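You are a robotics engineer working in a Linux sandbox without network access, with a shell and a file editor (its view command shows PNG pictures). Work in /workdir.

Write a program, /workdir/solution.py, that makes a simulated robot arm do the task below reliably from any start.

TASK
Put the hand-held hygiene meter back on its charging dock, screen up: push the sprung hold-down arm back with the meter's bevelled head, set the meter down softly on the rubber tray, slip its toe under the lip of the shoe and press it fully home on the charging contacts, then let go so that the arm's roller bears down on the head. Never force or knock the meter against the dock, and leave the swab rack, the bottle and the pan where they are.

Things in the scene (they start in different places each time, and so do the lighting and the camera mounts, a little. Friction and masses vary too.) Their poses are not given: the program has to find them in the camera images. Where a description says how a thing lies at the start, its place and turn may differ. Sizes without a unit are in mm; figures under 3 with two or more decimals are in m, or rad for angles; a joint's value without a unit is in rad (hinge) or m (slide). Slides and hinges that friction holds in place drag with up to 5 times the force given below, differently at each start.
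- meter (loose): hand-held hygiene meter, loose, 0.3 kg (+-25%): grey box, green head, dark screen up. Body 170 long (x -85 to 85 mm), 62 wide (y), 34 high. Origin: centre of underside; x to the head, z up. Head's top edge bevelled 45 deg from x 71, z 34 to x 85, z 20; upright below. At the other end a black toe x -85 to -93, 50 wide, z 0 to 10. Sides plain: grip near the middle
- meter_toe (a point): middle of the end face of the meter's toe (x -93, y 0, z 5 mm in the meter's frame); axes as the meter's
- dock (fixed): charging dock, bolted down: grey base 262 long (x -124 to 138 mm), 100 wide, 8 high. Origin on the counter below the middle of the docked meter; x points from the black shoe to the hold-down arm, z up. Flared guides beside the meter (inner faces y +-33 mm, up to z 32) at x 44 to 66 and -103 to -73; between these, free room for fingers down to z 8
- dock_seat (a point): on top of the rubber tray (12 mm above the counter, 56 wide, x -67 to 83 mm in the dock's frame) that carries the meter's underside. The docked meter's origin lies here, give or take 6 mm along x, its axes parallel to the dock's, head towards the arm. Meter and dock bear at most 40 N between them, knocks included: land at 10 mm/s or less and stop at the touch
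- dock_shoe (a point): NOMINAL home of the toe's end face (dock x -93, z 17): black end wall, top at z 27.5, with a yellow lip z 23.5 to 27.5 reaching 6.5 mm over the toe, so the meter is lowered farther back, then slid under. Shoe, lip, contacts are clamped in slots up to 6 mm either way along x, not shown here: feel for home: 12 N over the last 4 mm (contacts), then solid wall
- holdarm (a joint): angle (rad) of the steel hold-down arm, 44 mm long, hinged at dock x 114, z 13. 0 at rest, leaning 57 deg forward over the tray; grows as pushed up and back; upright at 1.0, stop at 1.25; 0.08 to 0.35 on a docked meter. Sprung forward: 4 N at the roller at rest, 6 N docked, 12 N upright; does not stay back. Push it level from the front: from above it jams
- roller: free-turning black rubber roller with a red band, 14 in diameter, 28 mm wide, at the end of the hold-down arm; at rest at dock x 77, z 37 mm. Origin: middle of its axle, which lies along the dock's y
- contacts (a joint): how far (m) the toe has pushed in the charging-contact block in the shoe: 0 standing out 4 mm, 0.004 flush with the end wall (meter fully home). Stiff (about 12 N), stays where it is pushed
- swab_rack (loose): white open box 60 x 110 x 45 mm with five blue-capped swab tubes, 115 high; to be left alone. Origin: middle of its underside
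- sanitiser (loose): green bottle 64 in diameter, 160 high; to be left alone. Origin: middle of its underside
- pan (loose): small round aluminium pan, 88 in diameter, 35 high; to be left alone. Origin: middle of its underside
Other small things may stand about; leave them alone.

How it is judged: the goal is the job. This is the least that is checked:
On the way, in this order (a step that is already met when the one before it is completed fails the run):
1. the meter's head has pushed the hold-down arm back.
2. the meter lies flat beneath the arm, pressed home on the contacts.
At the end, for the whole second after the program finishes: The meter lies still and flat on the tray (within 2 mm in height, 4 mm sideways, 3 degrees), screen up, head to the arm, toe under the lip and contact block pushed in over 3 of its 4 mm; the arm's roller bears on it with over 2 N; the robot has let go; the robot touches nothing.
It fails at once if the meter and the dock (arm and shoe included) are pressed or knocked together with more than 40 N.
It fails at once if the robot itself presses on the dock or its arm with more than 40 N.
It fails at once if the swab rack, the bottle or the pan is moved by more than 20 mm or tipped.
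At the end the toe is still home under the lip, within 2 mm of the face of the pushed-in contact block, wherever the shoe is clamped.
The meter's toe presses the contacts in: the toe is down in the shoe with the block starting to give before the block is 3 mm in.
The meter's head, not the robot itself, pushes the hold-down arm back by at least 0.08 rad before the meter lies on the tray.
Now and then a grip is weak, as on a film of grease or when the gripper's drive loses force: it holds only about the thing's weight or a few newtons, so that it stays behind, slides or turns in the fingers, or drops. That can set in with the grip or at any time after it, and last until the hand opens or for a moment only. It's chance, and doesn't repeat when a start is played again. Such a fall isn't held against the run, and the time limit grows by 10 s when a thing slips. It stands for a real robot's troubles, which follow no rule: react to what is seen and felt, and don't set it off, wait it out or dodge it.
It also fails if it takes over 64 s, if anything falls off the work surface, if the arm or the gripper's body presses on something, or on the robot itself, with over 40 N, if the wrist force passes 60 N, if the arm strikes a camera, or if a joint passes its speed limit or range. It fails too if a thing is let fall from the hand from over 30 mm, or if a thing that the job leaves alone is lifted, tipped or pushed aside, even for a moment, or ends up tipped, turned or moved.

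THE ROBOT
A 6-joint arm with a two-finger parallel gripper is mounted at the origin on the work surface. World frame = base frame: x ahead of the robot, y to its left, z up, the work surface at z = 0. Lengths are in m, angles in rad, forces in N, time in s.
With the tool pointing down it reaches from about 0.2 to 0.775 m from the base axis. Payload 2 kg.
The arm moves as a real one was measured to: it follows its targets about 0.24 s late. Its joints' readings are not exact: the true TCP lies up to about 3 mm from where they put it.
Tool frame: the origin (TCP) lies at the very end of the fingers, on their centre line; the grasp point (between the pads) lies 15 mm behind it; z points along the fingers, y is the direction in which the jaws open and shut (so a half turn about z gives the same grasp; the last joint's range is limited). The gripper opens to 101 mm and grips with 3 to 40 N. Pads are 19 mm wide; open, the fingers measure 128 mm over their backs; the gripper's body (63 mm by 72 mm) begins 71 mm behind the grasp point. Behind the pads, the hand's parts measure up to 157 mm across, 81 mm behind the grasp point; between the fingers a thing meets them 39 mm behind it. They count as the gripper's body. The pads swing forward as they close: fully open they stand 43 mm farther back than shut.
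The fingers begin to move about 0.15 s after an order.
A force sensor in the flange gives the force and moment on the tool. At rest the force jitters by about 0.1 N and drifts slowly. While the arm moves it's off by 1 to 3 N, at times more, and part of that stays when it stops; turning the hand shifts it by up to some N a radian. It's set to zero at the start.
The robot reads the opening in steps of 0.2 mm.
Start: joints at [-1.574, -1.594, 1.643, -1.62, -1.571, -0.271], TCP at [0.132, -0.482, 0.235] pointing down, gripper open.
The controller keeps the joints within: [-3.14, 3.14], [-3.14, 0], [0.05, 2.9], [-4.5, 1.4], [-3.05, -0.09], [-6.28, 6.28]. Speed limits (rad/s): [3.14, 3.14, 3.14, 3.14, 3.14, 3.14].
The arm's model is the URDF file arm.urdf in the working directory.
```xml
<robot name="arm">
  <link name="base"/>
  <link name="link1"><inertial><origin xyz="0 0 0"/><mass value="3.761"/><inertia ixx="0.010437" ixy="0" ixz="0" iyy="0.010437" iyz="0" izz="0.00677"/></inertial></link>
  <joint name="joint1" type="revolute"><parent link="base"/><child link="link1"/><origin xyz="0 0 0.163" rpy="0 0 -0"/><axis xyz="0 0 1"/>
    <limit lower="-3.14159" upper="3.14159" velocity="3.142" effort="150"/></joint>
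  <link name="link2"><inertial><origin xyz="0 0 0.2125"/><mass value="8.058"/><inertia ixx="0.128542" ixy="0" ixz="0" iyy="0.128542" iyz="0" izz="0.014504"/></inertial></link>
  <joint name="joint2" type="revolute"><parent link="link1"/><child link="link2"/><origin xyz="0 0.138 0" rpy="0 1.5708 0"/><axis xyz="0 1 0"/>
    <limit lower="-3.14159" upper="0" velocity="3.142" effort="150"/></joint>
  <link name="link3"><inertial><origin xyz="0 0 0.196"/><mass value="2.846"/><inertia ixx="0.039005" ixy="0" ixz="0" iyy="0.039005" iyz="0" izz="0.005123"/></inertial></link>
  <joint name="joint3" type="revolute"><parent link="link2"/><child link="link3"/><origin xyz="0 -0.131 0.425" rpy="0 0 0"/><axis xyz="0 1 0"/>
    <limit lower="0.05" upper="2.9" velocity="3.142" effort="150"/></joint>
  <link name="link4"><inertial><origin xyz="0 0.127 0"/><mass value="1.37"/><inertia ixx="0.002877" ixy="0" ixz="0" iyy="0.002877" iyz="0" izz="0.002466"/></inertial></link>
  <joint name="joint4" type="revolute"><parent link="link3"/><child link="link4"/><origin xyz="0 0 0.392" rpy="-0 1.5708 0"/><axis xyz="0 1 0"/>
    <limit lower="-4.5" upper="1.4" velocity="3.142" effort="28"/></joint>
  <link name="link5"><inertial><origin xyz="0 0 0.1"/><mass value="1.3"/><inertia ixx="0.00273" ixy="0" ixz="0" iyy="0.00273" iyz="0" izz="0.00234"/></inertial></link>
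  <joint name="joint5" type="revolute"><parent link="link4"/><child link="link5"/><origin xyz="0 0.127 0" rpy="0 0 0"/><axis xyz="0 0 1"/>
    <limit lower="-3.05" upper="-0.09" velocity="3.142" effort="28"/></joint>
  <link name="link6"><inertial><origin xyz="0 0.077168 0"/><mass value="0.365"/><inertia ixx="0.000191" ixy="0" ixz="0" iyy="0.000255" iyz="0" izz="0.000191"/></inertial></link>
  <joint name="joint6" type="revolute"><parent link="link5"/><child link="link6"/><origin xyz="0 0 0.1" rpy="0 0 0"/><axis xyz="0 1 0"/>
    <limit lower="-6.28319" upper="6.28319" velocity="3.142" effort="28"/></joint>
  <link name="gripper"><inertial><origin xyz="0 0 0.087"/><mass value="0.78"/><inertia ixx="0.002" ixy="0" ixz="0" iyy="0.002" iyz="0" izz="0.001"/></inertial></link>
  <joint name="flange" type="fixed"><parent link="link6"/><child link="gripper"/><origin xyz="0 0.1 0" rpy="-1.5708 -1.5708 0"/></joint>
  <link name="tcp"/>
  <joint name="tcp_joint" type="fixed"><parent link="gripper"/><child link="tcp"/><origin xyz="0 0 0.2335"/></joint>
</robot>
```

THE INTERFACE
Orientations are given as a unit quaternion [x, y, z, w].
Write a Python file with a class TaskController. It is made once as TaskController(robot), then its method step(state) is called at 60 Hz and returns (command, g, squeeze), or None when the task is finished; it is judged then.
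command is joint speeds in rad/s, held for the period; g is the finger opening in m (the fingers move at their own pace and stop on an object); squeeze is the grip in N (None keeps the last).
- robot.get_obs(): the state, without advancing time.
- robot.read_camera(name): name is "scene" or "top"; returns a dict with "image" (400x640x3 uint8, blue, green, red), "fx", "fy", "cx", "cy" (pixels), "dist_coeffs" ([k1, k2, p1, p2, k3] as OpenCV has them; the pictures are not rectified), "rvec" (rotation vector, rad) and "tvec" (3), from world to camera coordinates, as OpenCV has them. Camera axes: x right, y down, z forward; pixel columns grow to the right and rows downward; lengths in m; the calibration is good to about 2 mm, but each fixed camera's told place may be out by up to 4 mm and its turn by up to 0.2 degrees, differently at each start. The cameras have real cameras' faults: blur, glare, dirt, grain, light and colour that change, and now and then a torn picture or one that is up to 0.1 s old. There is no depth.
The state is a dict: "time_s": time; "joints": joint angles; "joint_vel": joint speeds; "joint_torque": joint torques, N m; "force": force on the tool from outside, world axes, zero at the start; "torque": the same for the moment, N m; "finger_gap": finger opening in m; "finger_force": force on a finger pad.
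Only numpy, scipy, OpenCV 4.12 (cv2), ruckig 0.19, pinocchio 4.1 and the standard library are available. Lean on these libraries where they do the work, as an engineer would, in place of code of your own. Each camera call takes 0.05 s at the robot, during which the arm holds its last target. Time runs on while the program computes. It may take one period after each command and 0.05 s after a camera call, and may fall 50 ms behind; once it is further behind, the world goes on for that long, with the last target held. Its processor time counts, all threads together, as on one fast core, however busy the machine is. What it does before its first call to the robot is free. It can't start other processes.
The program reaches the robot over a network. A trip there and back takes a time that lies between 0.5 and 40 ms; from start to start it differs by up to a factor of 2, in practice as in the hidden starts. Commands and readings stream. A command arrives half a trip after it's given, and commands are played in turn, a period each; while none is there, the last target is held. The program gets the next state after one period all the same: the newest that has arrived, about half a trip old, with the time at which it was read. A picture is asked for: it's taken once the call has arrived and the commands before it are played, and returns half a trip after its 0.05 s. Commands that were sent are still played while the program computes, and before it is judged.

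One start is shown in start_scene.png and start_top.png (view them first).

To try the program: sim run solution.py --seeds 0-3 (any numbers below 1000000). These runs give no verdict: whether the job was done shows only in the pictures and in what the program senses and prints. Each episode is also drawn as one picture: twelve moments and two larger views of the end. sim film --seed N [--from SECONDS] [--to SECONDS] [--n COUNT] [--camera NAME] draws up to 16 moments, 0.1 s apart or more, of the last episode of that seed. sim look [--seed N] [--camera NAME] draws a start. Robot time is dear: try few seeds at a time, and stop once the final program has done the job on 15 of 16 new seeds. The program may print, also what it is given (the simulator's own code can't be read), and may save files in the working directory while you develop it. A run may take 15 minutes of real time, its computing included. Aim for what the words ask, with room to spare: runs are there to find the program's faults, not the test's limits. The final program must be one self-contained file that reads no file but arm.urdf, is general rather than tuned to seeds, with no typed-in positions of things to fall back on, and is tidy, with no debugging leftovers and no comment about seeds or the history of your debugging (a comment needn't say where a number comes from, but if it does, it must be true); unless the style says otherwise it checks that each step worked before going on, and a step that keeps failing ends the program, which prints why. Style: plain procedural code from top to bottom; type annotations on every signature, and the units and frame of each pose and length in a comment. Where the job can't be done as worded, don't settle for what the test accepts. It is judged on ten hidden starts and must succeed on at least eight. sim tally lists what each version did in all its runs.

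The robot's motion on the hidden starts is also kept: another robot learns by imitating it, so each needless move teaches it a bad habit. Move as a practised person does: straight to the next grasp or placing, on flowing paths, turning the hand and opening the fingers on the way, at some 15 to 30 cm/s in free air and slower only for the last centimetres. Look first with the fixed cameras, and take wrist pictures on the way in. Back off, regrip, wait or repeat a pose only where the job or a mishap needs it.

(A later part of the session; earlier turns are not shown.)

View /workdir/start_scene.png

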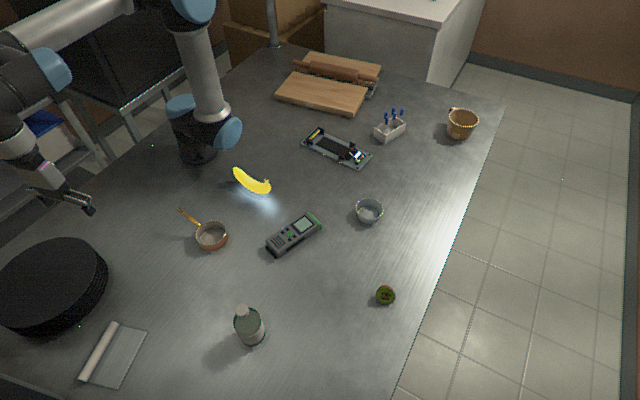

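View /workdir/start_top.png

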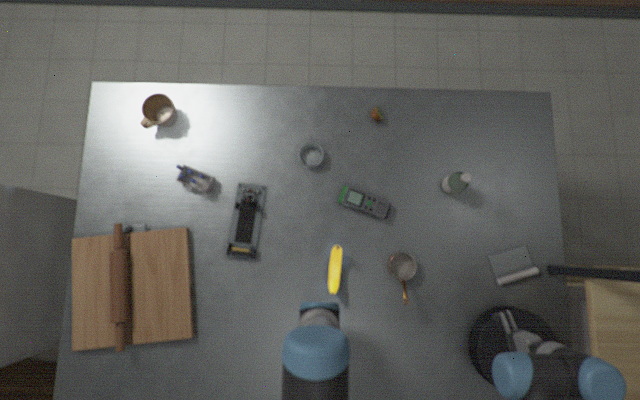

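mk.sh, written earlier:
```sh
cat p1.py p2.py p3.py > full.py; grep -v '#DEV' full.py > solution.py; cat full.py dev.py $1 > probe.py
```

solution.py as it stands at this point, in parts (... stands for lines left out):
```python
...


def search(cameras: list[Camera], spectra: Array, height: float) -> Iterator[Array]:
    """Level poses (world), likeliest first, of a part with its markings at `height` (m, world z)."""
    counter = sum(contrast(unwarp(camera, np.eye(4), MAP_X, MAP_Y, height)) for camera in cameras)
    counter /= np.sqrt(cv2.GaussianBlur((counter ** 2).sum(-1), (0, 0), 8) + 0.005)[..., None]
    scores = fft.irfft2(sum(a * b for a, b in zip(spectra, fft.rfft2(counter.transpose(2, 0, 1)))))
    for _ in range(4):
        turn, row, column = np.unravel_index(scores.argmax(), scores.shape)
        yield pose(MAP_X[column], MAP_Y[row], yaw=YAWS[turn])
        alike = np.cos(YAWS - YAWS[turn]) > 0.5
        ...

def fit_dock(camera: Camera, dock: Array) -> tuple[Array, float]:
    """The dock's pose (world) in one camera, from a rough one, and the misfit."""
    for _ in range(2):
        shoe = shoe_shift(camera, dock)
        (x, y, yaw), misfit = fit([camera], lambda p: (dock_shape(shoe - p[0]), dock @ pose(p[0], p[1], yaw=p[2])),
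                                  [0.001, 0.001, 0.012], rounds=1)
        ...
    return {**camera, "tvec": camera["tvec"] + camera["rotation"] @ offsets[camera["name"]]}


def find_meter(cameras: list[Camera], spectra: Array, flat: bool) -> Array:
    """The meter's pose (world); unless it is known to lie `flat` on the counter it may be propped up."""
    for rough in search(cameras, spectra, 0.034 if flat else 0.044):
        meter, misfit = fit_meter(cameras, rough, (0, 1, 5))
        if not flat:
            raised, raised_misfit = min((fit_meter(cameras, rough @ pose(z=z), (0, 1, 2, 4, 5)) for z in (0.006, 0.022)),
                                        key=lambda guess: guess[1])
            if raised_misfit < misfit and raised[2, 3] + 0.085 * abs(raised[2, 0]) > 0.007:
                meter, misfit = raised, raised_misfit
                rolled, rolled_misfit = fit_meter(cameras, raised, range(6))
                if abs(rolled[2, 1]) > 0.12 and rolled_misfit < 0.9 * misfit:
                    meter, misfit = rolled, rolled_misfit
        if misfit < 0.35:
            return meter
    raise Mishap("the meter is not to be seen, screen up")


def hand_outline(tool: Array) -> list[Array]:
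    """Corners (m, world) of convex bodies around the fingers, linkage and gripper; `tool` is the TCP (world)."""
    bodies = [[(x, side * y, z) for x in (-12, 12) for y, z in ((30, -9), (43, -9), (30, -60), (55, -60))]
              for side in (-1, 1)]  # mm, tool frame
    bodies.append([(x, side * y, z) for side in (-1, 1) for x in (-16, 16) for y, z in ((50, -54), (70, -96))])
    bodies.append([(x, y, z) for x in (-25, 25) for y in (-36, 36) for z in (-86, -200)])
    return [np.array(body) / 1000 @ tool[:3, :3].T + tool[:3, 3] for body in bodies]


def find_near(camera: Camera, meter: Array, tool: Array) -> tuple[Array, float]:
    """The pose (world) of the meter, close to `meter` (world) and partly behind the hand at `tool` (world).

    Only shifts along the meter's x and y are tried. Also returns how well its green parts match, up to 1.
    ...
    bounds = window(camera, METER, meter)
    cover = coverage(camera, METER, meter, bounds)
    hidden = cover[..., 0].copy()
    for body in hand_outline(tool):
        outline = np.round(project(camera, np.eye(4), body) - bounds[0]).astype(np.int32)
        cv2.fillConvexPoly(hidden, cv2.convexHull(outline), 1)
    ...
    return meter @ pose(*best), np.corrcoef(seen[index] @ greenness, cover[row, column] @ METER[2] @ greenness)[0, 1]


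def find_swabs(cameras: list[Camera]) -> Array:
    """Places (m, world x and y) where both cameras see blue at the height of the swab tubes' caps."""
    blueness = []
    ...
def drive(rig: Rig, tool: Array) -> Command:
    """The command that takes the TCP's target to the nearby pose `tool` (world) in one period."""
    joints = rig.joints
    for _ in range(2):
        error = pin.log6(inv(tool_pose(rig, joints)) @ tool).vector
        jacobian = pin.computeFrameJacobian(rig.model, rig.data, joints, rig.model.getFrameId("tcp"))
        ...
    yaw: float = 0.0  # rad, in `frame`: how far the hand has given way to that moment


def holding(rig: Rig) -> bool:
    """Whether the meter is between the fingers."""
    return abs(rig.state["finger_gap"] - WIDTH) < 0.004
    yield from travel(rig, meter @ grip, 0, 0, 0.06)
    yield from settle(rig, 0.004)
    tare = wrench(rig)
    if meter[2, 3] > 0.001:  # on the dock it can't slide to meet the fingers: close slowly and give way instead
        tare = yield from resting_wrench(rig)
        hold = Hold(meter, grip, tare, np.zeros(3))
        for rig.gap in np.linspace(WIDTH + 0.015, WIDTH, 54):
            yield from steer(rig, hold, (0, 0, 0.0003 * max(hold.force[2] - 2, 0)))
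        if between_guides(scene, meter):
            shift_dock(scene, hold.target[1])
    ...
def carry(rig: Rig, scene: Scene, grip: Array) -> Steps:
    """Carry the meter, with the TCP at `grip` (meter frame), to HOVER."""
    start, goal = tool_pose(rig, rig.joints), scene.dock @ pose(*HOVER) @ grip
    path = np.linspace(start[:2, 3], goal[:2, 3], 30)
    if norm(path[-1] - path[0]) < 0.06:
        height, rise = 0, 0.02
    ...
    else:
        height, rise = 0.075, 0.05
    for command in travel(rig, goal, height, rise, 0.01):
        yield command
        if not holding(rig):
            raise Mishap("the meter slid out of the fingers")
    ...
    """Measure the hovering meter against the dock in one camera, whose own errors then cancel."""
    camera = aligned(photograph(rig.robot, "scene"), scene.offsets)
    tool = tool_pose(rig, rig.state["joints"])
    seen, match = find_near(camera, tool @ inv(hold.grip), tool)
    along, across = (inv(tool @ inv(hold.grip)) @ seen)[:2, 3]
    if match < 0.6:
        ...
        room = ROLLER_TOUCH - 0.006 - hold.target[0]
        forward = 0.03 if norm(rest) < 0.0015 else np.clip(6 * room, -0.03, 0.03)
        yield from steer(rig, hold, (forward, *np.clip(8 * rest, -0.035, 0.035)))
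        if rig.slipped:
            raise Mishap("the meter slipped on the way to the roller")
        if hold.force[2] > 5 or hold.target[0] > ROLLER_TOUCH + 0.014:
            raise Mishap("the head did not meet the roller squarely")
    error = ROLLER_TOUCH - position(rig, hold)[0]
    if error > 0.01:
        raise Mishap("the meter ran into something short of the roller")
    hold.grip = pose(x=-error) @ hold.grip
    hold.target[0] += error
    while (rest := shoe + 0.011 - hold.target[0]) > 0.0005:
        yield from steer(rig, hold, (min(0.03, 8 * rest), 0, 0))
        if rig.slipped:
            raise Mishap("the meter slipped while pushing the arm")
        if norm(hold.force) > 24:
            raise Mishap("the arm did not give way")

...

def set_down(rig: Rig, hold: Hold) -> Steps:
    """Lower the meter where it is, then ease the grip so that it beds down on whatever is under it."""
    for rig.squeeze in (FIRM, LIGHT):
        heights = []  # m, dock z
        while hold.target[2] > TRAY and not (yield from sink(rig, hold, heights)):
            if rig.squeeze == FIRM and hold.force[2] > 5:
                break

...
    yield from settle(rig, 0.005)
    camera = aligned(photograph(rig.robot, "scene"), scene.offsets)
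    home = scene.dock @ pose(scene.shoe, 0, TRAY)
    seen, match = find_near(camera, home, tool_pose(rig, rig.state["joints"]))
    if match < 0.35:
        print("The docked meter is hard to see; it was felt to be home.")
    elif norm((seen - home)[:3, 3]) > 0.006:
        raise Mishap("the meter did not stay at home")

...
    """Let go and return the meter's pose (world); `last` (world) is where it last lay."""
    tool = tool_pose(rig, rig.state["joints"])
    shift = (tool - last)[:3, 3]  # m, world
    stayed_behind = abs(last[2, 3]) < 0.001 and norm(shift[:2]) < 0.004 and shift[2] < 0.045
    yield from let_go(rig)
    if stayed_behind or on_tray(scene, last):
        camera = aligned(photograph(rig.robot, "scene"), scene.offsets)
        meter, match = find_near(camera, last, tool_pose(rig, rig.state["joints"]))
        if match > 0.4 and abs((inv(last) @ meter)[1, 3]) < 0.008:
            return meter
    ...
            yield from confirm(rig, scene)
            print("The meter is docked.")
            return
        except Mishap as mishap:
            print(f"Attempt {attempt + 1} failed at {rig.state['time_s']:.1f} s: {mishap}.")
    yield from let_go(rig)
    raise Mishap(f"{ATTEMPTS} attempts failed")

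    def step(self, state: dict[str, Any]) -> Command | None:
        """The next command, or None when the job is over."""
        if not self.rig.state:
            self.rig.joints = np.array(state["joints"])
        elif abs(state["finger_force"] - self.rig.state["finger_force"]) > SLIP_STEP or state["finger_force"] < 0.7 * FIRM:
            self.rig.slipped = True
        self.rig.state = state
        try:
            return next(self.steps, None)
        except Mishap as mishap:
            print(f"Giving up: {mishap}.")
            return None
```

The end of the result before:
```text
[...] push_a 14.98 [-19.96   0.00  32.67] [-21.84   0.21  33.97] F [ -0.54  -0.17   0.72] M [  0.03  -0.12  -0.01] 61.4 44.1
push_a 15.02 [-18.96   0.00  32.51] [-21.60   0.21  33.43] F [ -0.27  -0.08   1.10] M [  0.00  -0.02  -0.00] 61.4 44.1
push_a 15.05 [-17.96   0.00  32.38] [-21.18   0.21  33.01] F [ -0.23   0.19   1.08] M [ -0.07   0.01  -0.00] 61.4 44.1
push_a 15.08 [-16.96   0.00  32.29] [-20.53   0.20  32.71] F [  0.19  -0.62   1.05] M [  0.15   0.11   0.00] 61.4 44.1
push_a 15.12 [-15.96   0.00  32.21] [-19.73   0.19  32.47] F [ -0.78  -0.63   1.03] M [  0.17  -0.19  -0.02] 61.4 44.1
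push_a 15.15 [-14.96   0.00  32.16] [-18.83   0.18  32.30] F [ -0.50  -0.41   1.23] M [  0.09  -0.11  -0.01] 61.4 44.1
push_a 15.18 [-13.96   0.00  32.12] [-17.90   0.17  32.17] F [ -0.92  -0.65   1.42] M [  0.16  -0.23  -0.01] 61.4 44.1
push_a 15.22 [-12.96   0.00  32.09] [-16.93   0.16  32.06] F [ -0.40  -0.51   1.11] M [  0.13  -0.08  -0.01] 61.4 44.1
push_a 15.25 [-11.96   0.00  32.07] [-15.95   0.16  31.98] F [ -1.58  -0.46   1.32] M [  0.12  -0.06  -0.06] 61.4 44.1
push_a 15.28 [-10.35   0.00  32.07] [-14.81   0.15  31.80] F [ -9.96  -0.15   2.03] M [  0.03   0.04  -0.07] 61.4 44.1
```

```bash
cd /workdir; python - <<'E'
s=open('p1.py').read()
s=s.replace('for _ in range(4):\n        turn, row','for _ in range(2):\n        turn, row').replace('"""Level poses (world), likeliest first, of','"""The two likeliest level poses (world) of')
s=s.replace('def find_near(camera: Camera, meter: Array, tool: Array)','def find_near(camera: Camera, meter: Array, hand: Sequence[Array] = ())').replace('and partly behind the hand at `tool` (world).','and partly behind the `hand` outline.').replace('for body in hand_outline(tool):','for body in hand:')
a=s.index('def find_meter(');b=s.index('def hand_outline(');c=s.index('def find_swabs(')
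s=s[:a]+s[b:c]+'''def find_meter(cameras: list[Camera], spectra: Array, flat: bool) -> Array:
    """The meter's pose (world); unless it is known to lie `flat` on the counter it may be propped up."""
    for rough in search(cameras, spectra, 0.034 if flat else 0.044):
        meter, misfit = fit_meter(cameras, rough, (0, 1, 5))
        for height in () if flat else (0.006, 0.022):  # m, world z
            raised, raised_misfit = fit_meter(cameras, rough @ pose(z=height), (0, 1, 2, 4, 5))
            higher_end = raised[2, 3] + 0.085 * abs(raised[2, 0])  # m, world z
            if raised_misfit < misfit and higher_end > 0.007:
                meter, misfit = raised, raised_misfit
        if not on_counter(meter):  # roll is measured poorly, so only a marked one is believed
            rolled, rolled_misfit = fit_meter(cameras, meter, range(6))
            if abs(rolled[2, 1]) > 0.12 and rolled_misfit < 0.9 * misfit:
                meter, misfit = rolled, rolled_misfit
        if misfit < 0.4 and np.mean([find_near(camera, meter)[1] for camera in cameras]) > 0.52:
            return meter
    raise Mishap("no meter is to be seen lying screen up")


def on_counter(meter: Array) -> bool:
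    """Whether the meter at `meter` (world) lies flat on the counter."""
    return abs(meter[2, 3]) < 0.001 and meter[2, 2] > 0.9999


'''+s[c:]
open('p1.py','w').write(s)
s=open('p3.py').read()
s=s.replace('find_near(camera, tool @ inv(hold.grip), tool)','find_near(camera, tool @ inv(hold.grip), hand_outline(tool))')
s=s.replace('home, tool_pose(rig, rig.state["joints"]))','home, hand_outline(tool_pose(rig, rig.state["joints"])))').replace('last, tool_pose(rig, rig.state["joints"]))','last, hand_outline(tool_pose(rig, rig.state["joints"])))')
s=s.replace('if meter[2, 3] > 0.001:','if not on_counter(meter):').replace('abs(last[2, 3]) < 0.001 and','on_counter(last) and')
s=s.replace('''        for rig.gap in np.linspace(WIDTH + 0.015, WIDTH, 54):
''','''        for gap in np.linspace(WIDTH + 0.015, WIDTH, 54):  # m
            rig.gap = gap
''').replace('''    for rig.squeeze in (FIRM, LIGHT):
''','''    for squeeze in (FIRM, LIGHT):
        rig.squeeze = squeeze
''').replace('if rig.squeeze == FIRM and','if squeeze == FIRM and')
a=s.index('    path = np.linspace(start');b=s.index('        yield command')
s=s[:a]+'''    path = np.linspace(start[:2, 3], goal[:2, 3], 30)  # m, world x and y
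    if norm(path[-1] - path[0]) < 0.06:  # it is on the dock already
        height, rise, fall = 0.0, 0.02, 0.0  # m, as travel() has them
    elif (norm(scene.swabs[:, None] - path, axis=-1) < 0.115).any():  # over the swab tubes
        height, rise, fall = 0.13, 0.12, 0.07
    else:
        height, rise, fall = 0.068, 0.048, 0.008
    for command in travel(rig, goal, height, rise, fall):
'''+s[b:]
s=s.replace('shoe + 0.011 ','shoe + 0.0115 ')
s=s.replace('''        if rig.slipped:
            trouble = "the meter slipped while it was pressed home"
        elif stopped and x < shoe + 0.0028:
''','''        contacts_felt = min(earlier for place, earlier in trail if place < x + 0.003) > 5
        if rig.slipped:
            trouble = "the meter slipped while it was pressed home"
        elif stopped and (contacts_felt or x < shoe + 0.0025):
''')
s=s.replace('elif norm((seen - home)[:3, 3]) > 0.006:','elif (np.abs((inv(home) @ seen)[:2, 3]) > (0.003, 0.005)).any():')
a=s.index('def job(');b=s.index('        except Mishap as mishap:\n            print(f"Attempt')
s=s[:a]+'''def survey(robot: Any, meter_spectra: Array, dock_spectra: Array) -> tuple[Scene, Array]:
    """The scene and the meter's pose (world) at the start."""
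    for _ in range(3):
        cameras = [photograph(robot, name) for name in CAMERAS]
        try:
            dock, shoe, offsets = find_dock(cameras, dock_spectra)
            cameras = [aligned(camera, offsets) for camera in cameras]
            return Scene(dock, shoe, offsets, find_swabs(cameras)), find_meter(cameras, meter_spectra, True)
        except Mishap as mishap:
            print(f"Looking failed: {mishap}.")
    raise Mishap("the dock and the meter were not both found")


def job(rig: Rig, meter_spectra: Array, dock_spectra: Array) -> Steps:
    """Find the meter and the dock, then dock the meter, taking it up afresh after a mishap."""
    scene, meter = survey(rig.robot, meter_spectra, dock_spectra)  # meter: pose (world) where it last lay
    for attempt in range(ATTEMPTS):
        try:
            if attempt:
                meter = yield from find_again(rig, scene, meter_spectra, meter)
                print('found', coordinates(inv(scene.dock) @ meter) * [1e3, 1e3, 1e3, 57.3, 57.3, 57.3], between_guides(scene, meter), on_tray(scene, meter))  #DEV
            if between_guides(scene, meter):
                meter = at_rest(scene, meter)
            seated = on_tray(scene, meter)
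            grip, tare = yield from pick(rig, scene, meter)
            if seated:
                place = (inv(scene.dock) @ tool_pose(rig, rig.joints) @ inv(grip))[:3, 3]  # m, dock frame
                hold = Hold(scene.dock, grip, tare, place)
            else:
                hold = yield from insert(rig, scene, grip)
            meter = scene.dock @ pose(scene.shoe + 0.006, 0, TRAY)
            yield from press_home(rig, hold, scene.shoe)
            yield from let_go(rig)
            yield from confirm(rig, scene)
            print("The meter is docked.")
            return
'''+s[b:]
s=s.replace('''        if not self.rig.state:
            self.rig.joints = np.array(state["joints"])
        elif abs(state["finger_force"] - self.rig.state["finger_force"]) > SLIP_STEP or state["finger_force"] < 0.7 * FIRM:
            self.rig.slipped = True
        self.rig.state = state
''','''        observe(self.rig, state)
''').replace('''def holding(''','''def observe(rig: Rig, state: dict[str, Any]) -> None:
    """Take in the robot's new state and watch the pads' force for a slip."""
    if not rig.state:
        rig.joints = np.array(state["joints"])
    elif abs(state["finger_force"] - rig.state["finger_force"]) > SLIP_STEP or state["finger_force"] < 0.7 * FIRM:
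        rig.slipped = True
    rig.state = state


def holding(''')
open('p3.py','w').write(s)
E
sh mk.sh; cat solution.py; awk 'length>120' solution.py | wc -l
```

```text
"""Put the hygiene meter back on its charging dock.

Lengths are in m, angles in rad, forces in N and times in s unless a comment says otherwise.
A pose is a 4x4 matrix; its comment names the frame that it is given in.
"""
from collections.abc import Callable, Generator, Iterator, Sequence
from dataclasses import dataclass, field
from typing import Any

import cv2
import numpy as np
import pinocchio as pin
import ruckig
from numpy.linalg import inv, norm
from scipy import fft
from scipy.optimize import least_squares
from scipy.spatial.transform import Rotation

Array = np.ndarray
Camera = dict[str, Any]
Face = tuple[str, list[tuple[float, float, float]]]  # paint, four corners (mm, part's frame)
Shape = tuple[Array, Array, Array]  # corners (m, part's frame), patch of each face, patch colours
Command = tuple[Array, float, float]  # joint speeds (rad/s), finger opening (m), squeeze (N)
Steps = Generator[Command, None, Any]


class Mishap(Exception):
    """A step did not work; the message says why."""


def pose(x: float = 0, y: float = 0, z: float = 0,
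         roll: float = 0, pitch: float = 0, yaw: float = 0) -> Array:
    """Pose from a shift (m) and turns (rad) about the fixed x, y and z axes."""
    matrix = np.eye(4)
    matrix[:3, :3] = pin.rpy.rpyToMatrix(float(roll), float(pitch), float(yaw))
    matrix[:3, 3] = x, y, z
    return matrix


def coordinates(matrix: Array) -> Array:
    """x, y, z (m), roll, pitch, yaw (rad) of a pose, in the frame that it is given in."""
    return np.r_[matrix[:3, 3], pin.rpy.matrixToRpy(matrix[:3, :3])]


# ---------------------------------------------------------------- what the parts look like

PAINT = {  # blue, green, red
    "body": (105, 105, 105), "grille": (80, 80, 80), "black": (30, 30, 30), "green": (65, 130, 60),
    "screen": (150, 175, 145), "base": (105, 105, 100), "tray": (38, 38, 38), "guide": (42, 42, 42),
    "steel": (85, 85, 88), "yellow": (60, 195, 215), "red": (45, 45, 150),
}


def lid(paint: str, x0: float, x1: float, y0: float, y1: float, z: float) -> list[Face]:
    """An upward-facing rectangle (mm, part's frame)."""
    return [(paint, [(x0, y0, z), (x1, y0, z), (x1, y1, z), (x0, y1, z)])]


def box(paint: str, x0: float, x1: float, y0: float, y1: float, z0: float, z1: float) -> list[Face]:
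    """The sides and top of a box (mm, part's frame)."""
    ring = [(x0, y0), (x1, y0), (x1, y1), (x0, y1), (x0, y0)]
    sides = [(paint, [(*a, z0), (*b, z0), (*b, z1), (*a, z1)]) for a, b in zip(ring, ring[1:])]
    return sides + lid(paint, x0, x1, y0, y1, z1)


def make_shape(faces: list[Face]) -> Shape:
    """Group faces, listed in drawing order, into patches of one paint that face the same way."""
    corners = np.array([points for _, points in faces]) / 1000
    normals = np.sign(np.cross(corners[:, 2] - corners[:, 0], corners[:, 3] - corners[:, 1]).round(9))
    keys = [(paint, *normal) for (paint, _), normal in zip(faces, normals.tolist())]
    patches = list(dict.fromkeys(keys))
    colours = [np.array(PAINT[paint]) * (1.0 if up > 0 else 0.65) for paint, _, _, up in patches]
    return corners, np.array([patches.index(key) + 1 for key in keys]), np.array([PAINT["body"], *colours])


def meter_shape() -> Shape:
    """The meter (figures in mm, meter frame)."""
    faces = box("black", -93, -85, -25, 25, 0, 10) + box("body", -85, 71, -31, 31, 0, 34)
    faces += box("black", -54, 16, -31, 31, 11, 22)[0:3:2]
    faces += [("green", [(71, -31, 0), (85, -31, 0), (85, -31, 20), (71, -31, 34)]),
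              ("green", [(85, 31, 0), (71, 31, 0), (71, 31, 34), (85, 31, 20)]),
              ("green", [(85, -31, 0), (85, 31, 0), (85, 31, 20), (85, -31, 20)]),
              ("green", [(71, -31, 34), (85, -31, 20), (85, 31, 20), (71, 31, 34)])]
    faces += lid("black", 4.5, 61.5, -24, 24, 34.5) + lid("screen", 11, 56.5, -19.5, 19.5, 34.5)
    faces += lid("green", -25.5, -9.5, -8, 8, 34.5) + lid("grille", -75.5, -44, -20, 20, 34)
    for x in (-29.5, -11.5):
        for y in (-17, 17):
            faces += lid("black", x - 4.5, x + 4.5, y - 4.5, y + 4.5, 34.5)
    return make_shape(faces)


def dock_shape(shoe: float) -> Shape:
    """The empty dock (figures in mm, dock frame) with its shoe shifted by `shoe` (m, dock x)."""
    wall = -93 + 1000 * shoe
    faces = box("base", -124, 138, -50, 50, 0, 8) + box("tray", -67, 83, -28, 28, 8, 12)
    for x in (-112, 127):
        for y in (-41, 41):
            faces += lid("black", x - 3.5, x + 3.5, y - 3.5, y + 3.5, 9)
    faces += box("steel", 88, 121, -30, 30, 8, 16)
    faces += box("guide", -103, -73, 33, 43, 8, 32) + box("guide", 44, 66, 33, 41, 8, 32)
    faces += box("black", wall - 13, wall, -33, 33, 8, 27.5)
    faces += lid("yellow", wall - 1, wall + 7.5, -29, 29, 27.5)
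    faces += box("tray", 71, 83, -14, 14, 31, 43) + lid("red", 71, 83, -4, 4, 43)
    faces += box("guide", -103, -73, -43, -33, 8, 32) + box("guide", 44, 66, -41, -33, 8, 32)
    return make_shape(faces)


METER = meter_shape()


# ---------------------------------------------------------------- finding them in the pictures

CAMERAS = ("top", "scene")
BLUR = {"scene": 0.9, "top": 1.15}  # px, of each camera's picture once it is smoothed
FINE = 4  # drawn samples along a pixel's side
CELL = 0.004  # m, side of a cell in the map of the counter
MAP_X = 0.1 + CELL * np.arange(192)  # m, world: the counter in front of the robot
MAP_Y = CELL * np.arange(-160, 160)  # m, world
LIP_MIDDLE = -0.08975  # m, dock x of the middle of the yellow strip on a shoe at its nominal place
YAWS = np.radians(np.arange(0, 360, 8))  # rad, world


def photograph(robot: Any, name: str, count: int = 3) -> Camera:
    """A camera's calibration and the median of some pictures, which drops grain and torn ones."""
    shots = [robot.read_camera(name) for _ in range(count)]
    image = np.sort([shot["image"] for shot in shots], axis=0)[count // 2].astype(np.float32)
    return {**shots[-1], "name": name, "image": cv2.GaussianBlur(image, (0, 0), 0.7),
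            "rotation": Rotation.from_rotvec(shots[-1]["rvec"]).as_matrix()}


def project(camera: Camera, part: Array, points: Array) -> Array:
    """Pixels (column, row) of points (m, part's frame) of a part at pose `part` (world)."""
    seen = points @ (camera["rotation"] @ part[:3, :3]).T + camera["rotation"] @ part[:3, 3] + camera["tvec"]
    x, y = seen[..., 0] / seen[..., 2], seen[..., 1] / seen[..., 2]
    k1, k2, p1, p2, k3 = camera["dist_coeffs"]
    r2 = x * x + y * y
    radial = 1 + r2 * (k1 + r2 * (k2 + r2 * k3))
    return np.stack([camera["fx"] * (x * radial + 2 * p1 * x * y + p2 * (r2 + 2 * x * x)) + camera["cx"],
                     camera["fy"] * (y * radial + 2 * p2 * x * y + p1 * (r2 + 2 * y * y)) + camera["cy"]], -1)


def draw(shape: Shape, pixels: Array, size: Sequence[int]) -> Array:
    """Patch numbers, FINE samples to the pixel, of a shape with its corners at `pixels`."""
    fine = (pixels + 0.5) * FINE - 0.5
    a, b = fine[:, 2] - fine[:, 0], fine[:, 3] - fine[:, 1]
    facing = a[:, 0] * b[:, 1] < a[:, 1] * b[:, 0]
    canvas = np.zeros((size[1] * FINE, size[0] * FINE), np.uint8)
    for polygon, patch in zip(np.round(fine[facing] * 16).astype(np.int32), shape[1][facing]):
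        cv2.fillConvexPoly(canvas, polygon, int(patch), shift=4)
    return canvas


def contrast(image: Array) -> Array:
    """Local contrast of a map in brightness, greenness and yellowness."""
    blue, green, red = cv2.split(np.log(image + 20))
    layers = cv2.merge([(blue + green + red) / 3, 2 * green - red - blue, (red + green) / 2 - blue])
    return layers - cv2.GaussianBlur(layers, (0, 0), 3)


def unwarp(camera: Camera, part: Array, x: Array, y: Array, z: float) -> Array:
    """The picture on a grid x, y at height z (m, frame of `part`, a pose in the world)."""
    grid = np.stack(np.broadcast_arrays(x[None, :], y[:, None], z), -1)
    return cv2.remap(camera["image"], project(camera, part, grid).astype(np.float32), None,
                     cv2.INTER_LINEAR, borderMode=cv2.BORDER_REPLICATE)


def plan_view(shape: Shape, cell: float, half: int) -> Array:
    """A shape from above, `half` cells of side `cell` (m) either way of its origin; rows run along y."""
    size = (2 * half + 1, 2 * half + 1)
    plan = shape[2][draw(shape, shape[0][..., :2] * (1, -1) / cell + half, size)[::-1]].astype(np.float32)
    return cv2.GaussianBlur(cv2.resize(plan, size, interpolation=cv2.INTER_AREA), (0, 0), 0.0035 / cell)


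def stencils(shape: Shape) -> Array:
    """Spectra of a shape's contrast, as seen from above at each of YAWS, about the map's first cell."""
    half = int(norm(shape[0][..., :2], axis=-1).max() / CELL)
    plan = contrast(plan_view(shape, CELL, half))
    turned = [cv2.warpAffine(plan, cv2.getRotationMatrix2D((half, half), -np.degrees(yaw), 1),
                             (len(MAP_X), len(MAP_Y))) for yaw in YAWS]
    return fft.rfft2(np.roll(turned, (-half, -half), (1, 2)).transpose(3, 0, 1, 2)).conj()


def search(cameras: list[Camera], spectra: Array, height: float) -> Iterator[Array]:
    """The two likeliest level poses (world) of a part with its markings at `height` (m, world z)."""
    counter = sum(contrast(unwarp(camera, np.eye(4), MAP_X, MAP_Y, height)) for camera in cameras)
    counter /= np.sqrt(cv2.GaussianBlur((counter ** 2).sum(-1), (0, 0), 8) + 0.005)[..., None]
    scores = fft.irfft2(sum(a * b for a, b in zip(spectra, fft.rfft2(counter.transpose(2, 0, 1)))))
    for _ in range(2):
        turn, row, column = np.unravel_index(scores.argmax(), scores.shape)
        yield pose(MAP_X[column], MAP_Y[row], yaw=YAWS[turn])
        alike = np.cos(YAWS - YAWS[turn]) > 0.5
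        scores[alike, max(row - 12, 0):row + 13, max(column - 12, 0):column + 13] = 0


def window(camera: Camera, shape: Shape, part: Array) -> Array:
    """Least and greatest pixel (column, row) of a box around a shape at pose `part` (world)."""
    pixels = project(camera, part, shape[0])
    size = np.array(camera["image"].shape[1::-1])
    low = np.clip(pixels.min((0, 1)).astype(int) - 3, 0, size - 8)
    return np.array([low, np.clip(pixels.max((0, 1)).astype(int) + 5, low + 8, size)])


def coverage(camera: Camera, shape: Shape, part: Array, bounds: Array) -> Array:
    """Share of each pixel within `bounds` that the background and each patch cover; `part` is a pose (world)."""
    columns, rows = bounds[1] - bounds[0]
    patches = len(shape[2])
    drawn = draw(shape, project(camera, part, shape[0]) - bounds[0], (columns, rows))
    pixel = np.arange(rows * FINE)[:, None] // FINE * columns + np.arange(columns * FINE) // FINE
    counts = np.bincount((pixel * patches + drawn).ravel(), minlength=rows * columns * patches)
    shares = counts.astype(np.float32).reshape(rows, columns, patches) / FINE ** 2
    return cv2.GaussianBlur(shares, (5, 5), BLUR[camera["name"]])


def unexplained(seen: Array, cover: Array, places: Array, colours: Array) -> Array:
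    """What is left of pixels `seen` (..., pixel, colour) at `places` (pixel, 2) once patches are painted over them.

    The patches' colours are fitted, starting from `colours`, so that light and glare matter little.
    """
    basis = np.column_stack([cover, np.ones(len(places)), (places - places.mean(0)) / 50]).astype(np.float32)
    painted = cover @ colours
    painted = (painted - painted.mean(0)).astype(np.float32)
    gain = np.maximum((seen * painted).sum((-2, -1), keepdims=True) / (painted ** 2).sum(), 0)
    stiffness = np.diag([2.0] * len(colours) + [0.001] * 3)
    rest = seen - gain * painted
    return rest - basis @ (np.linalg.solve(basis.T @ basis + stiffness, basis.T).astype(np.float32) @ rest)


def comparison(camera: Camera, shape: Shape, part: Array) -> Callable[[Shape, Array], Array]:
    """A function that gives the scaled pixel errors of a shape at a pose (world) close to `part` (world)."""
    bounds = window(camera, shape, part)
    row, column = np.nonzero(coverage(camera, shape, part, bounds)[..., 0] < 0.25)
    if len(row) < 60:
        return lambda shape, part: np.ones(1)
    places = np.column_stack([column, row]) + bounds[0]
    lighting = np.column_stack([np.ones(len(row)), places])
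    seen = camera["image"][places[:, 1], places[:, 0]]
    seen = seen - lighting @ np.linalg.lstsq(lighting, seen)[0]
    seen /= seen.std() + 1e-3
    return lambda shape, part: unexplained(seen, coverage(camera, shape, part, bounds)[row, column],
                                           places, shape[2]).ravel()


def fit(cameras: list[Camera], model: Callable[[Array], tuple[Shape, Array]], units: Sequence[float],
        rounds: int = 2) -> tuple[Array, float]:
    """Parameters, starting from zero, for which the model's shape and pose (world) match the pictures.

    `units` holds, for each parameter, a change that shifts the part by about a third of a pixel.
    Also returns the share of the pictures' variance that is left unexplained.
    """
    best = np.zeros(len(units))
    for _ in range(rounds):
        views = [comparison(camera, *model(best * units)) for camera in cameras]

        def errors(steps: Array) -> Array:
            shape, part = model(steps * units)
            return np.concatenate([view(shape, part) for view in views])

        def slopes(steps: Array) -> Array:
            return np.column_stack([errors(steps + half) - errors(steps - half) for half in np.eye(len(units)) / 2])

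        result = least_squares(lambda move: errors(best + move), np.zeros(len(units)),
                               lambda move: slopes(best + move), loss="soft_l1", f_scale=0.4,
                               x_scale=4.0, ftol=3e-3, max_nfev=6)
        best = best + result.x
    return best * units, float(np.mean(result.fun ** 2))


def shoe_shift(camera: Camera, dock: Array) -> float:
    """How far (m, dock x) the shoe is clamped from its nominal place, going by its yellow lip."""
    x = np.arange(-0.112, -0.070, 0.0005)
    blue, green, red = unwarp(camera, dock, x, np.linspace(-0.02, 0.02, 15), 0.027).mean(0).T
    yellow = (red + green) / 2 - blue
    weight = np.maximum(yellow - (yellow.max() + np.median(yellow)) / 2, 0) + 1e-9
    return float(np.average(x, weights=weight) - LIP_MIDDLE)


def fit_dock(camera: Camera, dock: Array) -> tuple[Array, float]:
    """The dock's pose (world) in one camera, from a rough one, and the misfit."""
    for _ in range(2):
        shoe = shoe_shift(camera, dock)
        (x, y, yaw), misfit = fit([camera], lambda p: (dock_shape(shoe - p[0]), dock @ pose(p[0], p[1], yaw=p[2])),
                                  [0.001, 0.001, 0.012], rounds=1)
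        dock = dock @ pose(x, y, yaw=yaw)
    return dock, misfit


def fit_meter(cameras: list[Camera], meter: Array, free: Sequence[int]) -> tuple[Array, float]:
    """The meter's pose (world), from a rough one whose `free` coordinates may change, and the misfit."""
    axes = np.eye(6)[list(free)]
    change, misfit = fit(cameras, lambda p: (METER, meter @ pose(*p @ axes)),
< truncated lines 291-549 >
... hold.target += hold.velocity * PERIOD
    hold.yaw += 0.06 * (hold.twist - np.clip(hold.twist, -0.18, 0.18)) * PERIOD
    yield drive(rig, hold.frame @ pose(*hold.target + LAG * hold.velocity, yaw=hold.yaw) @ hold.grip)
    force, moment = (wrench(rig) - hold.tare) @ hold.frame[:3, :3]
    hold.force += 0.5 * (force - hold.force)
    hold.twist += 0.5 * (moment[2] - hold.twist)
    if rig.gap < WIDTH and not holding(rig):
        raise Mishap("the meter slid out of the fingers")


def close(rig: Rig) -> Steps:
    """Close the fingers on the meter."""
    rig.gap = WIDTH - 0.012
    for _ in range(45):
        yield from wait(rig, PERIOD)
        if holding(rig) and rig.state["finger_force"] > 0.85 * rig.squeeze:
            yield from wait(rig, 3 * PERIOD)
            rig.slipped = False
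            return
    raise Mishap("the fingers got no firm grip on the meter")


def pick(rig: Rig, scene: Scene, meter: Array) -> Steps:
    """Grip the meter lying at `meter` (world); return the TCP's pose (meter frame) and the wrench before gripping."""
    tool = tool_pose(rig, rig.joints)
    grip = max((GRIP, GRIP @ pose(yaw=np.pi)), key=lambda option: (meter @ option)[:3, 0] @ tool[:3, 0])
    rig.gap, rig.squeeze = WIDTH + 0.024, FIRM
    yield from travel(rig, meter @ grip, 0, 0, 0.06)
    yield from settle(rig, 0.004)
    tare = wrench(rig)
    if not on_counter(meter):  # on the dock it can't slide to meet the fingers: close slowly and give way instead
        tare = yield from resting_wrench(rig)
        hold = Hold(meter, grip, tare, np.zeros(3))
        for gap in np.linspace(WIDTH + 0.015, WIDTH, 54):  # m
            rig.gap = gap
            yield from steer(rig, hold, (0, 0, 0.0003 * max(hold.force[2] - 2, 0)))
        if between_guides(scene, meter):
            shift_dock(scene, hold.target[1])
    yield from close(rig)
    grip = grip.copy()
    grip[2, 3] = (inv(meter) @ tool_pose(rig, rig.state["joints"]))[2, 3]
    return grip, tare


def carry(rig: Rig, scene: Scene, grip: Array) -> Steps:
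    """Carry the meter, with the TCP at `grip` (meter frame), to HOVER."""
    start, goal = tool_pose(rig, rig.joints), scene.dock @ pose(*HOVER) @ grip
    path = np.linspace(start[:2, 3], goal[:2, 3], 30)  # m, world x and y
    if norm(path[-1] - path[0]) < 0.06:  # it is on the dock already
        height, rise, fall = 0.0, 0.02, 0.0  # m, as travel() has them
    elif (norm(scene.swabs[:, None] - path, axis=-1) < 0.115).any():  # over the swab tubes
        height, rise, fall = 0.13, 0.12, 0.07
    else:
        height, rise, fall = 0.068, 0.048, 0.008
    for command in travel(rig, goal, height, rise, fall):
        yield command
        if not holding(rig):
            raise Mishap("the meter slid out of the fingers")
    yield from settle(rig, 0.001)


def shift_dock(scene: Scene, shift: float) -> None:
    """Correct, by `shift` (m, dock y), where the arm takes the dock and all that the cameras see to be."""
    scene.dock = scene.dock @ pose(y=shift)
    scene.offsets = {name: offset - shift * scene.dock[:3, 1] for name, offset in scene.offsets.items()}


def line_up(rig: Rig, scene: Scene, hold: Hold) -> None:
    """Measure the hovering meter against the dock in one camera, whose own errors then cancel."""
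    camera = aligned(photograph(rig.robot, "scene"), scene.offsets)
    tool = tool_pose(rig, rig.state["joints"])
    seen, match = find_near(camera, tool @ inv(hold.grip), hand_outline(tool))
    along, across = (inv(tool @ inv(hold.grip)) @ seen)[:2, 3]
    if match < 0.6:
        print("The held meter is hard to see; going by feel.")
        return
    if max(abs(along), abs(across)) > 0.0135:
        raise Mishap("the meter has shifted in the fingers")
    shift_dock(scene, -across)
    hold.frame = scene.dock
    hold.grip = pose(x=-along) @ hold.grip
    hold.target += along, across, 0


def push_arm(rig: Rig, hold: Hold, shoe: float) -> Steps:
    """Push the arm back, level, until the toe is past the lip of the shoe, shifted by `shoe` (m, dock x)."""
    while hold.force[0] > -3.5:
        rest = np.array([0, PUSH_HEIGHT]) - hold.target[1:]
        room = ROLLER_TOUCH - 0.006 - hold.target[0]
        forward = 0.03 if norm(rest) < 0.0015 else np.clip(6 * room, -0.03, 0.03)
        yield from steer(rig, hold, (forward, *np.clip(8 * rest, -0.035, 0.035)))
        if rig.slipped:
            raise Mishap("the meter slipped on the way to the roller")
        if hold.force[2] > 5 or hold.target[0] > ROLLER_TOUCH + 0.014:
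            raise Mishap("the head did not meet the roller squarely")
    error = ROLLER_TOUCH - position(rig, hold)[0]
    if error > 0.01:
        raise Mishap("the meter ran into something short of the roller")
    hold.grip = pose(x=-error) @ hold.grip
    hold.target[0] += error
    while (rest := shoe + 0.0115 - hold.target[0]) > 0.0005:
        yield from steer(rig, hold, (min(0.03, 8 * rest), 0, 0))
        if rig.slipped:
            raise Mishap("the meter slipped while pushing the arm")
        if norm(hold.force) > 24:
            raise Mishap("the arm did not give way")


def sink(rig: Rig, hold: Hold, heights: list[float]) -> Steps:
    """Lower the meter for a period, slower near the tray and as the dock resists.

    `heights` (m, dock z) keeps the way so far. Returns whether the meter has come to a stop.
    """
    speed = np.interp(hold.target[2] - TRAY, (0.003, 0.005), (0.004, 0.0095))
    ease = np.interp(abs(hold.twist), (0.25, 0.5), (1, 0.15))  # an end that rides on a flare needs time to slide off
    yield from steer(rig, hold, (0, 0, -speed * np.clip(1 - hold.force[2] / 8, -0.3, ease)))
    heights.append(hold.target[2])
    return len(heights) > 36 and heights[-36] - heights[-1] < 0.0002


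def land(rig: Rig, hold: Hold) -> Steps:
    """Lower the meter between the guides until it touches the tray.

    The roller tips the meter head down in the pads, which would hold the toe above the slot under
    the lip, so on the way down the hand leans back about the pads.
    """
    heights = []  # m, dock z
    while hold.force[2] < 0.5 or hold.target[2] > TRAY + 0.005:
        if len(heights) < 60:
            hold.grip = pose(z=PAD_HEIGHT) @ pose(pitch=-LEAN / 60) @ pose(z=-PAD_HEIGHT) @ hold.grip
        if (yield from sink(rig, hold, heights)):
            raise Mishap("the meter caught on something above the tray")
        if rig.slipped:
            raise Mishap("the meter slipped while it was lowered")
        if hold.target[2] < TRAY - 0.004:
            raise Mishap("the tray was not felt")


def set_down(rig: Rig, hold: Hold) -> Steps:
    """Lower the meter where it is, then ease the grip so that it beds down on whatever is under it."""
    for squeeze in (FIRM, LIGHT):
        rig.squeeze = squeeze
        heights = []  # m, dock z
        while hold.target[2] > TRAY and not (yield from sink(rig, hold, heights)):
            if squeeze == FIRM and hold.force[2] > 5:
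                break


def press_home(rig: Rig, hold: Hold, shoe: float) -> Steps:
    """Slide the toe under the lip and up to the end wall of the shoe, shifted by `shoe` (m, dock x)."""
    trail = []  # dock x (m) and pressing force (N) so far
    trouble = None
    while trouble is None:
        speed = np.interp(hold.force[0], (14, 20), (0.006, 0.003))
        lift = 0.0002 * (hold.force[2] - 1)  # m/s, keeps a light touch on the tray
        yield from steer(rig, hold, (-speed, 0, lift if hold.force[0] < 3 else max(lift, 0)))
        x, force = position(rig, hold)[0], hold.force[0]
        trail.append((x, force))
        stopped = force > 17 and force - min(earlier for place, earlier in trail if place < x + 0.0006) > 6
        contacts_felt = min(earlier for place, earlier in trail if place < x + 0.003) > 5
        if rig.slipped:
            trouble = "the meter slipped while it was pressed home"
        elif stopped and (contacts_felt or x < shoe + 0.0025):
            break
        elif force > 27 or (stopped and x > shoe + 0.0055):
            trouble = "the toe stopped short of the end wall"
        elif x < shoe - 0.008:
            trouble = "the end wall was not felt"
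    for _ in range(12):
        yield from steer(rig, hold, (0.0007 * max(hold.force[0] - 5, 0), 0, 0))
    if trouble:
        raise Mishap(trouble)


def insert(rig: Rig, scene: Scene, grip: Array) -> Steps:
    """Take the gripped meter, with the TCP at `grip` (meter frame), onto the tray; return the Hold.

    If that fails over the dock, the meter is set down there before the Mishap is passed on.
    """
    yield from carry(rig, scene, grip)
    hold = Hold(scene.dock, grip, (yield from resting_wrench(rig)), HOVER.copy())
    try:
        if rig.slipped:
            raise Mishap("the meter slipped on the way to the dock")
        line_up(rig, scene, hold)
        yield from push_arm(rig, hold, scene.shoe)
        yield from land(rig, hold)
    except Mishap:
        if holding(rig):
            yield from set_down(rig, hold)
        raise
    return hold


def let_go(rig: Rig) -> Steps:
    """Open the fingers until they are clear of the meter."""
    rig.gap = WIDTH + 0.016
    for _ in range(60):
        yield from wait(rig, PERIOD)
        if rig.state["finger_gap"] > WIDTH + 0.008:
            return
    raise Mishap("the fingers do not open")


def confirm(rig: Rig, scene: Scene) -> Steps:
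    """Lift the open hand away and see that the meter has stayed at home."""
    yield from travel(rig, pose(z=0.09) @ tool_pose(rig, rig.joints), 0, 0.09, 0)
    yield from settle(rig, 0.005)
    camera = aligned(photograph(rig.robot, "scene"), scene.offsets)
    home = scene.dock @ pose(scene.shoe, 0, TRAY)
    seen, match = find_near(camera, home, hand_outline(tool_pose(rig, rig.state["joints"])))
    if match < 0.35:
        print("The docked meter is hard to see; it was felt to be home.")
    elif (np.abs((inv(home) @ seen)[:2, 3]) > (0.003, 0.005)).any():
        raise Mishap("the meter did not stay at home")


def find_again(rig: Rig, scene: Scene, spectra: Array, last: Array) -> Steps:
    """Let go and return the meter's pose (world); `last` (world) is where it last lay."""
    tool = tool_pose(rig, rig.state["joints"])
    shift = (tool - last)[:3, 3]  # m, world
    stayed_behind = on_counter(last) and norm(shift[:2]) < 0.004 and shift[2] < 0.045
    yield from let_go(rig)
    if stayed_behind or on_tray(scene, last):
        camera = aligned(photograph(rig.robot, "scene"), scene.offsets)
        meter, match = find_near(camera, last, hand_outline(tool_pose(rig, rig.state["joints"])))
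        if match > 0.4 and abs((inv(last) @ meter)[1, 3]) < 0.008:
            return meter
    aside = tool_pose(rig, rig.joints)  # world: drawn back out of both cameras' view of the counter
    aside[:3, 3] = 0.28, np.copysign(0.25, aside[1, 3]), 0.22
    yield from travel(rig, aside, 0, max(0.15 - tool[2, 3], 0), 0)
    yield from settle(rig, 0.01)
    return find_meter([aligned(photograph(rig.robot, name), scene.offsets) for name in CAMERAS], spectra, False)


def between_guides(scene: Scene, meter: Array) -> bool:
    """Whether the meter at `meter` (world) lies low along the dock's middle, head to the arm."""
    x, y, z, roll, _, yaw = coordinates(inv(scene.dock) @ meter)  # m and rad, dock frame
    return -0.05 < x < 0.025 and abs(y) < 0.006 and 0.006 < z < 0.025 and abs(roll) < 0.1 and abs(yaw) < 0.07


def on_tray(scene: Scene, meter: Array) -> bool:
    """Whether the meter at `meter` (world) lies between the guides with its toe down, at or under the lip."""
    x, _, z = (inv(scene.dock) @ meter @ (-0.093, 0, 0, 1))[:3]  # m, dock frame: under the toe's end
    return between_guides(scene, meter) and z < 0.02 and x > scene.shoe - 0.099


def at_rest(scene: Scene, meter: Array) -> Array:
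    """The pose (world) in which a meter seen at `meter` (world) between the guides has to be resting."""
    x, y = (inv(scene.dock) @ meter)[:2, 3]  # m, dock frame
    if on_tray(scene, meter):
        return scene.dock @ pose(x, 0, TRAY)
    lip_x, lip_z = scene.shoe - 0.0865, 0.0275  # m, dock frame: the edge that props up the meter's tail
    slope = (lip_z - TRAY) / (min(x + 0.085, 0.083) - lip_x)
    return scene.dock @ pose(x, np.clip(y, -0.002, 0.002), lip_z - slope * (x - lip_x), pitch=np.arctan(slope))


def survey(robot: Any, meter_spectra: Array, dock_spectra: Array) -> tuple[Scene, Array]:
    """The scene and the meter's pose (world) at the start."""
    for _ in range(3):
        cameras = [photograph(robot, name) for name in CAMERAS]
        try:
            dock, shoe, offsets = find_dock(cameras, dock_spectra)
            cameras = [aligned(camera, offsets) for camera in cameras]
            return Scene(dock, shoe, offsets, find_swabs(cameras)), find_meter(cameras, meter_spectra, True)
        except Mishap as mishap:
            print(f"Looking failed: {mishap}.")
    raise Mishap("the dock and the meter were not both found")


def job(rig: Rig, meter_spectra: Array, dock_spectra: Array) -> Steps:
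    """Find the meter and the dock, then dock the meter, taking it up afresh after a mishap."""
    scene, meter = survey(rig.robot, meter_spectra, dock_spectra)  # meter: pose (world) where it last lay
    for attempt in range(ATTEMPTS):
        try:
            if attempt:
                meter = yield from find_again(rig, scene, meter_spectra, meter)
            if between_guides(scene, meter):
                meter = at_rest(scene, meter)
            seated = on_tray(scene, meter)
            grip, tare = yield from pick(rig, scene, meter)
            if seated:
                place = (inv(scene.dock) @ tool_pose(rig, rig.joints) @ inv(grip))[:3, 3]  # m, dock frame
                hold = Hold(scene.dock, grip, tare, place)
            else:
                hold = yield from insert(rig, scene, grip)
            meter = scene.dock @ pose(scene.shoe + 0.006, 0, TRAY)
            yield from press_home(rig, hold, scene.shoe)
            yield from let_go(rig)
            yield from confirm(rig, scene)
            print("The meter is docked.")
            return
        except Mishap as mishap:
            print(f"Attempt {attempt + 1} failed at {rig.state['time_s']:.1f} s: {mishap}.")
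    yield from let_go(rig)
    raise Mishap(f"{ATTEMPTS} attempts failed")


class TaskController:
    """Plays the job, a command each period."""

    def __init__(self, robot: Any) -> None:
        cv2.setNumThreads(1)
        model = pin.buildModelFromUrdf("arm.urdf")
        self.rig = Rig(robot, model, model.createData())
        self.steps = job(self.rig, stencils(METER), stencils(dock_shape(0)))

    def step(self, state: dict[str, Any]) -> Command | None:
        """The next command, or None when the job is over."""
        observe(self.rig, state)
        try:
            return next(self.steps, None)
        except Mishap as mishap:
            print(f"Giving up: {mishap}.")
            return None
1
```

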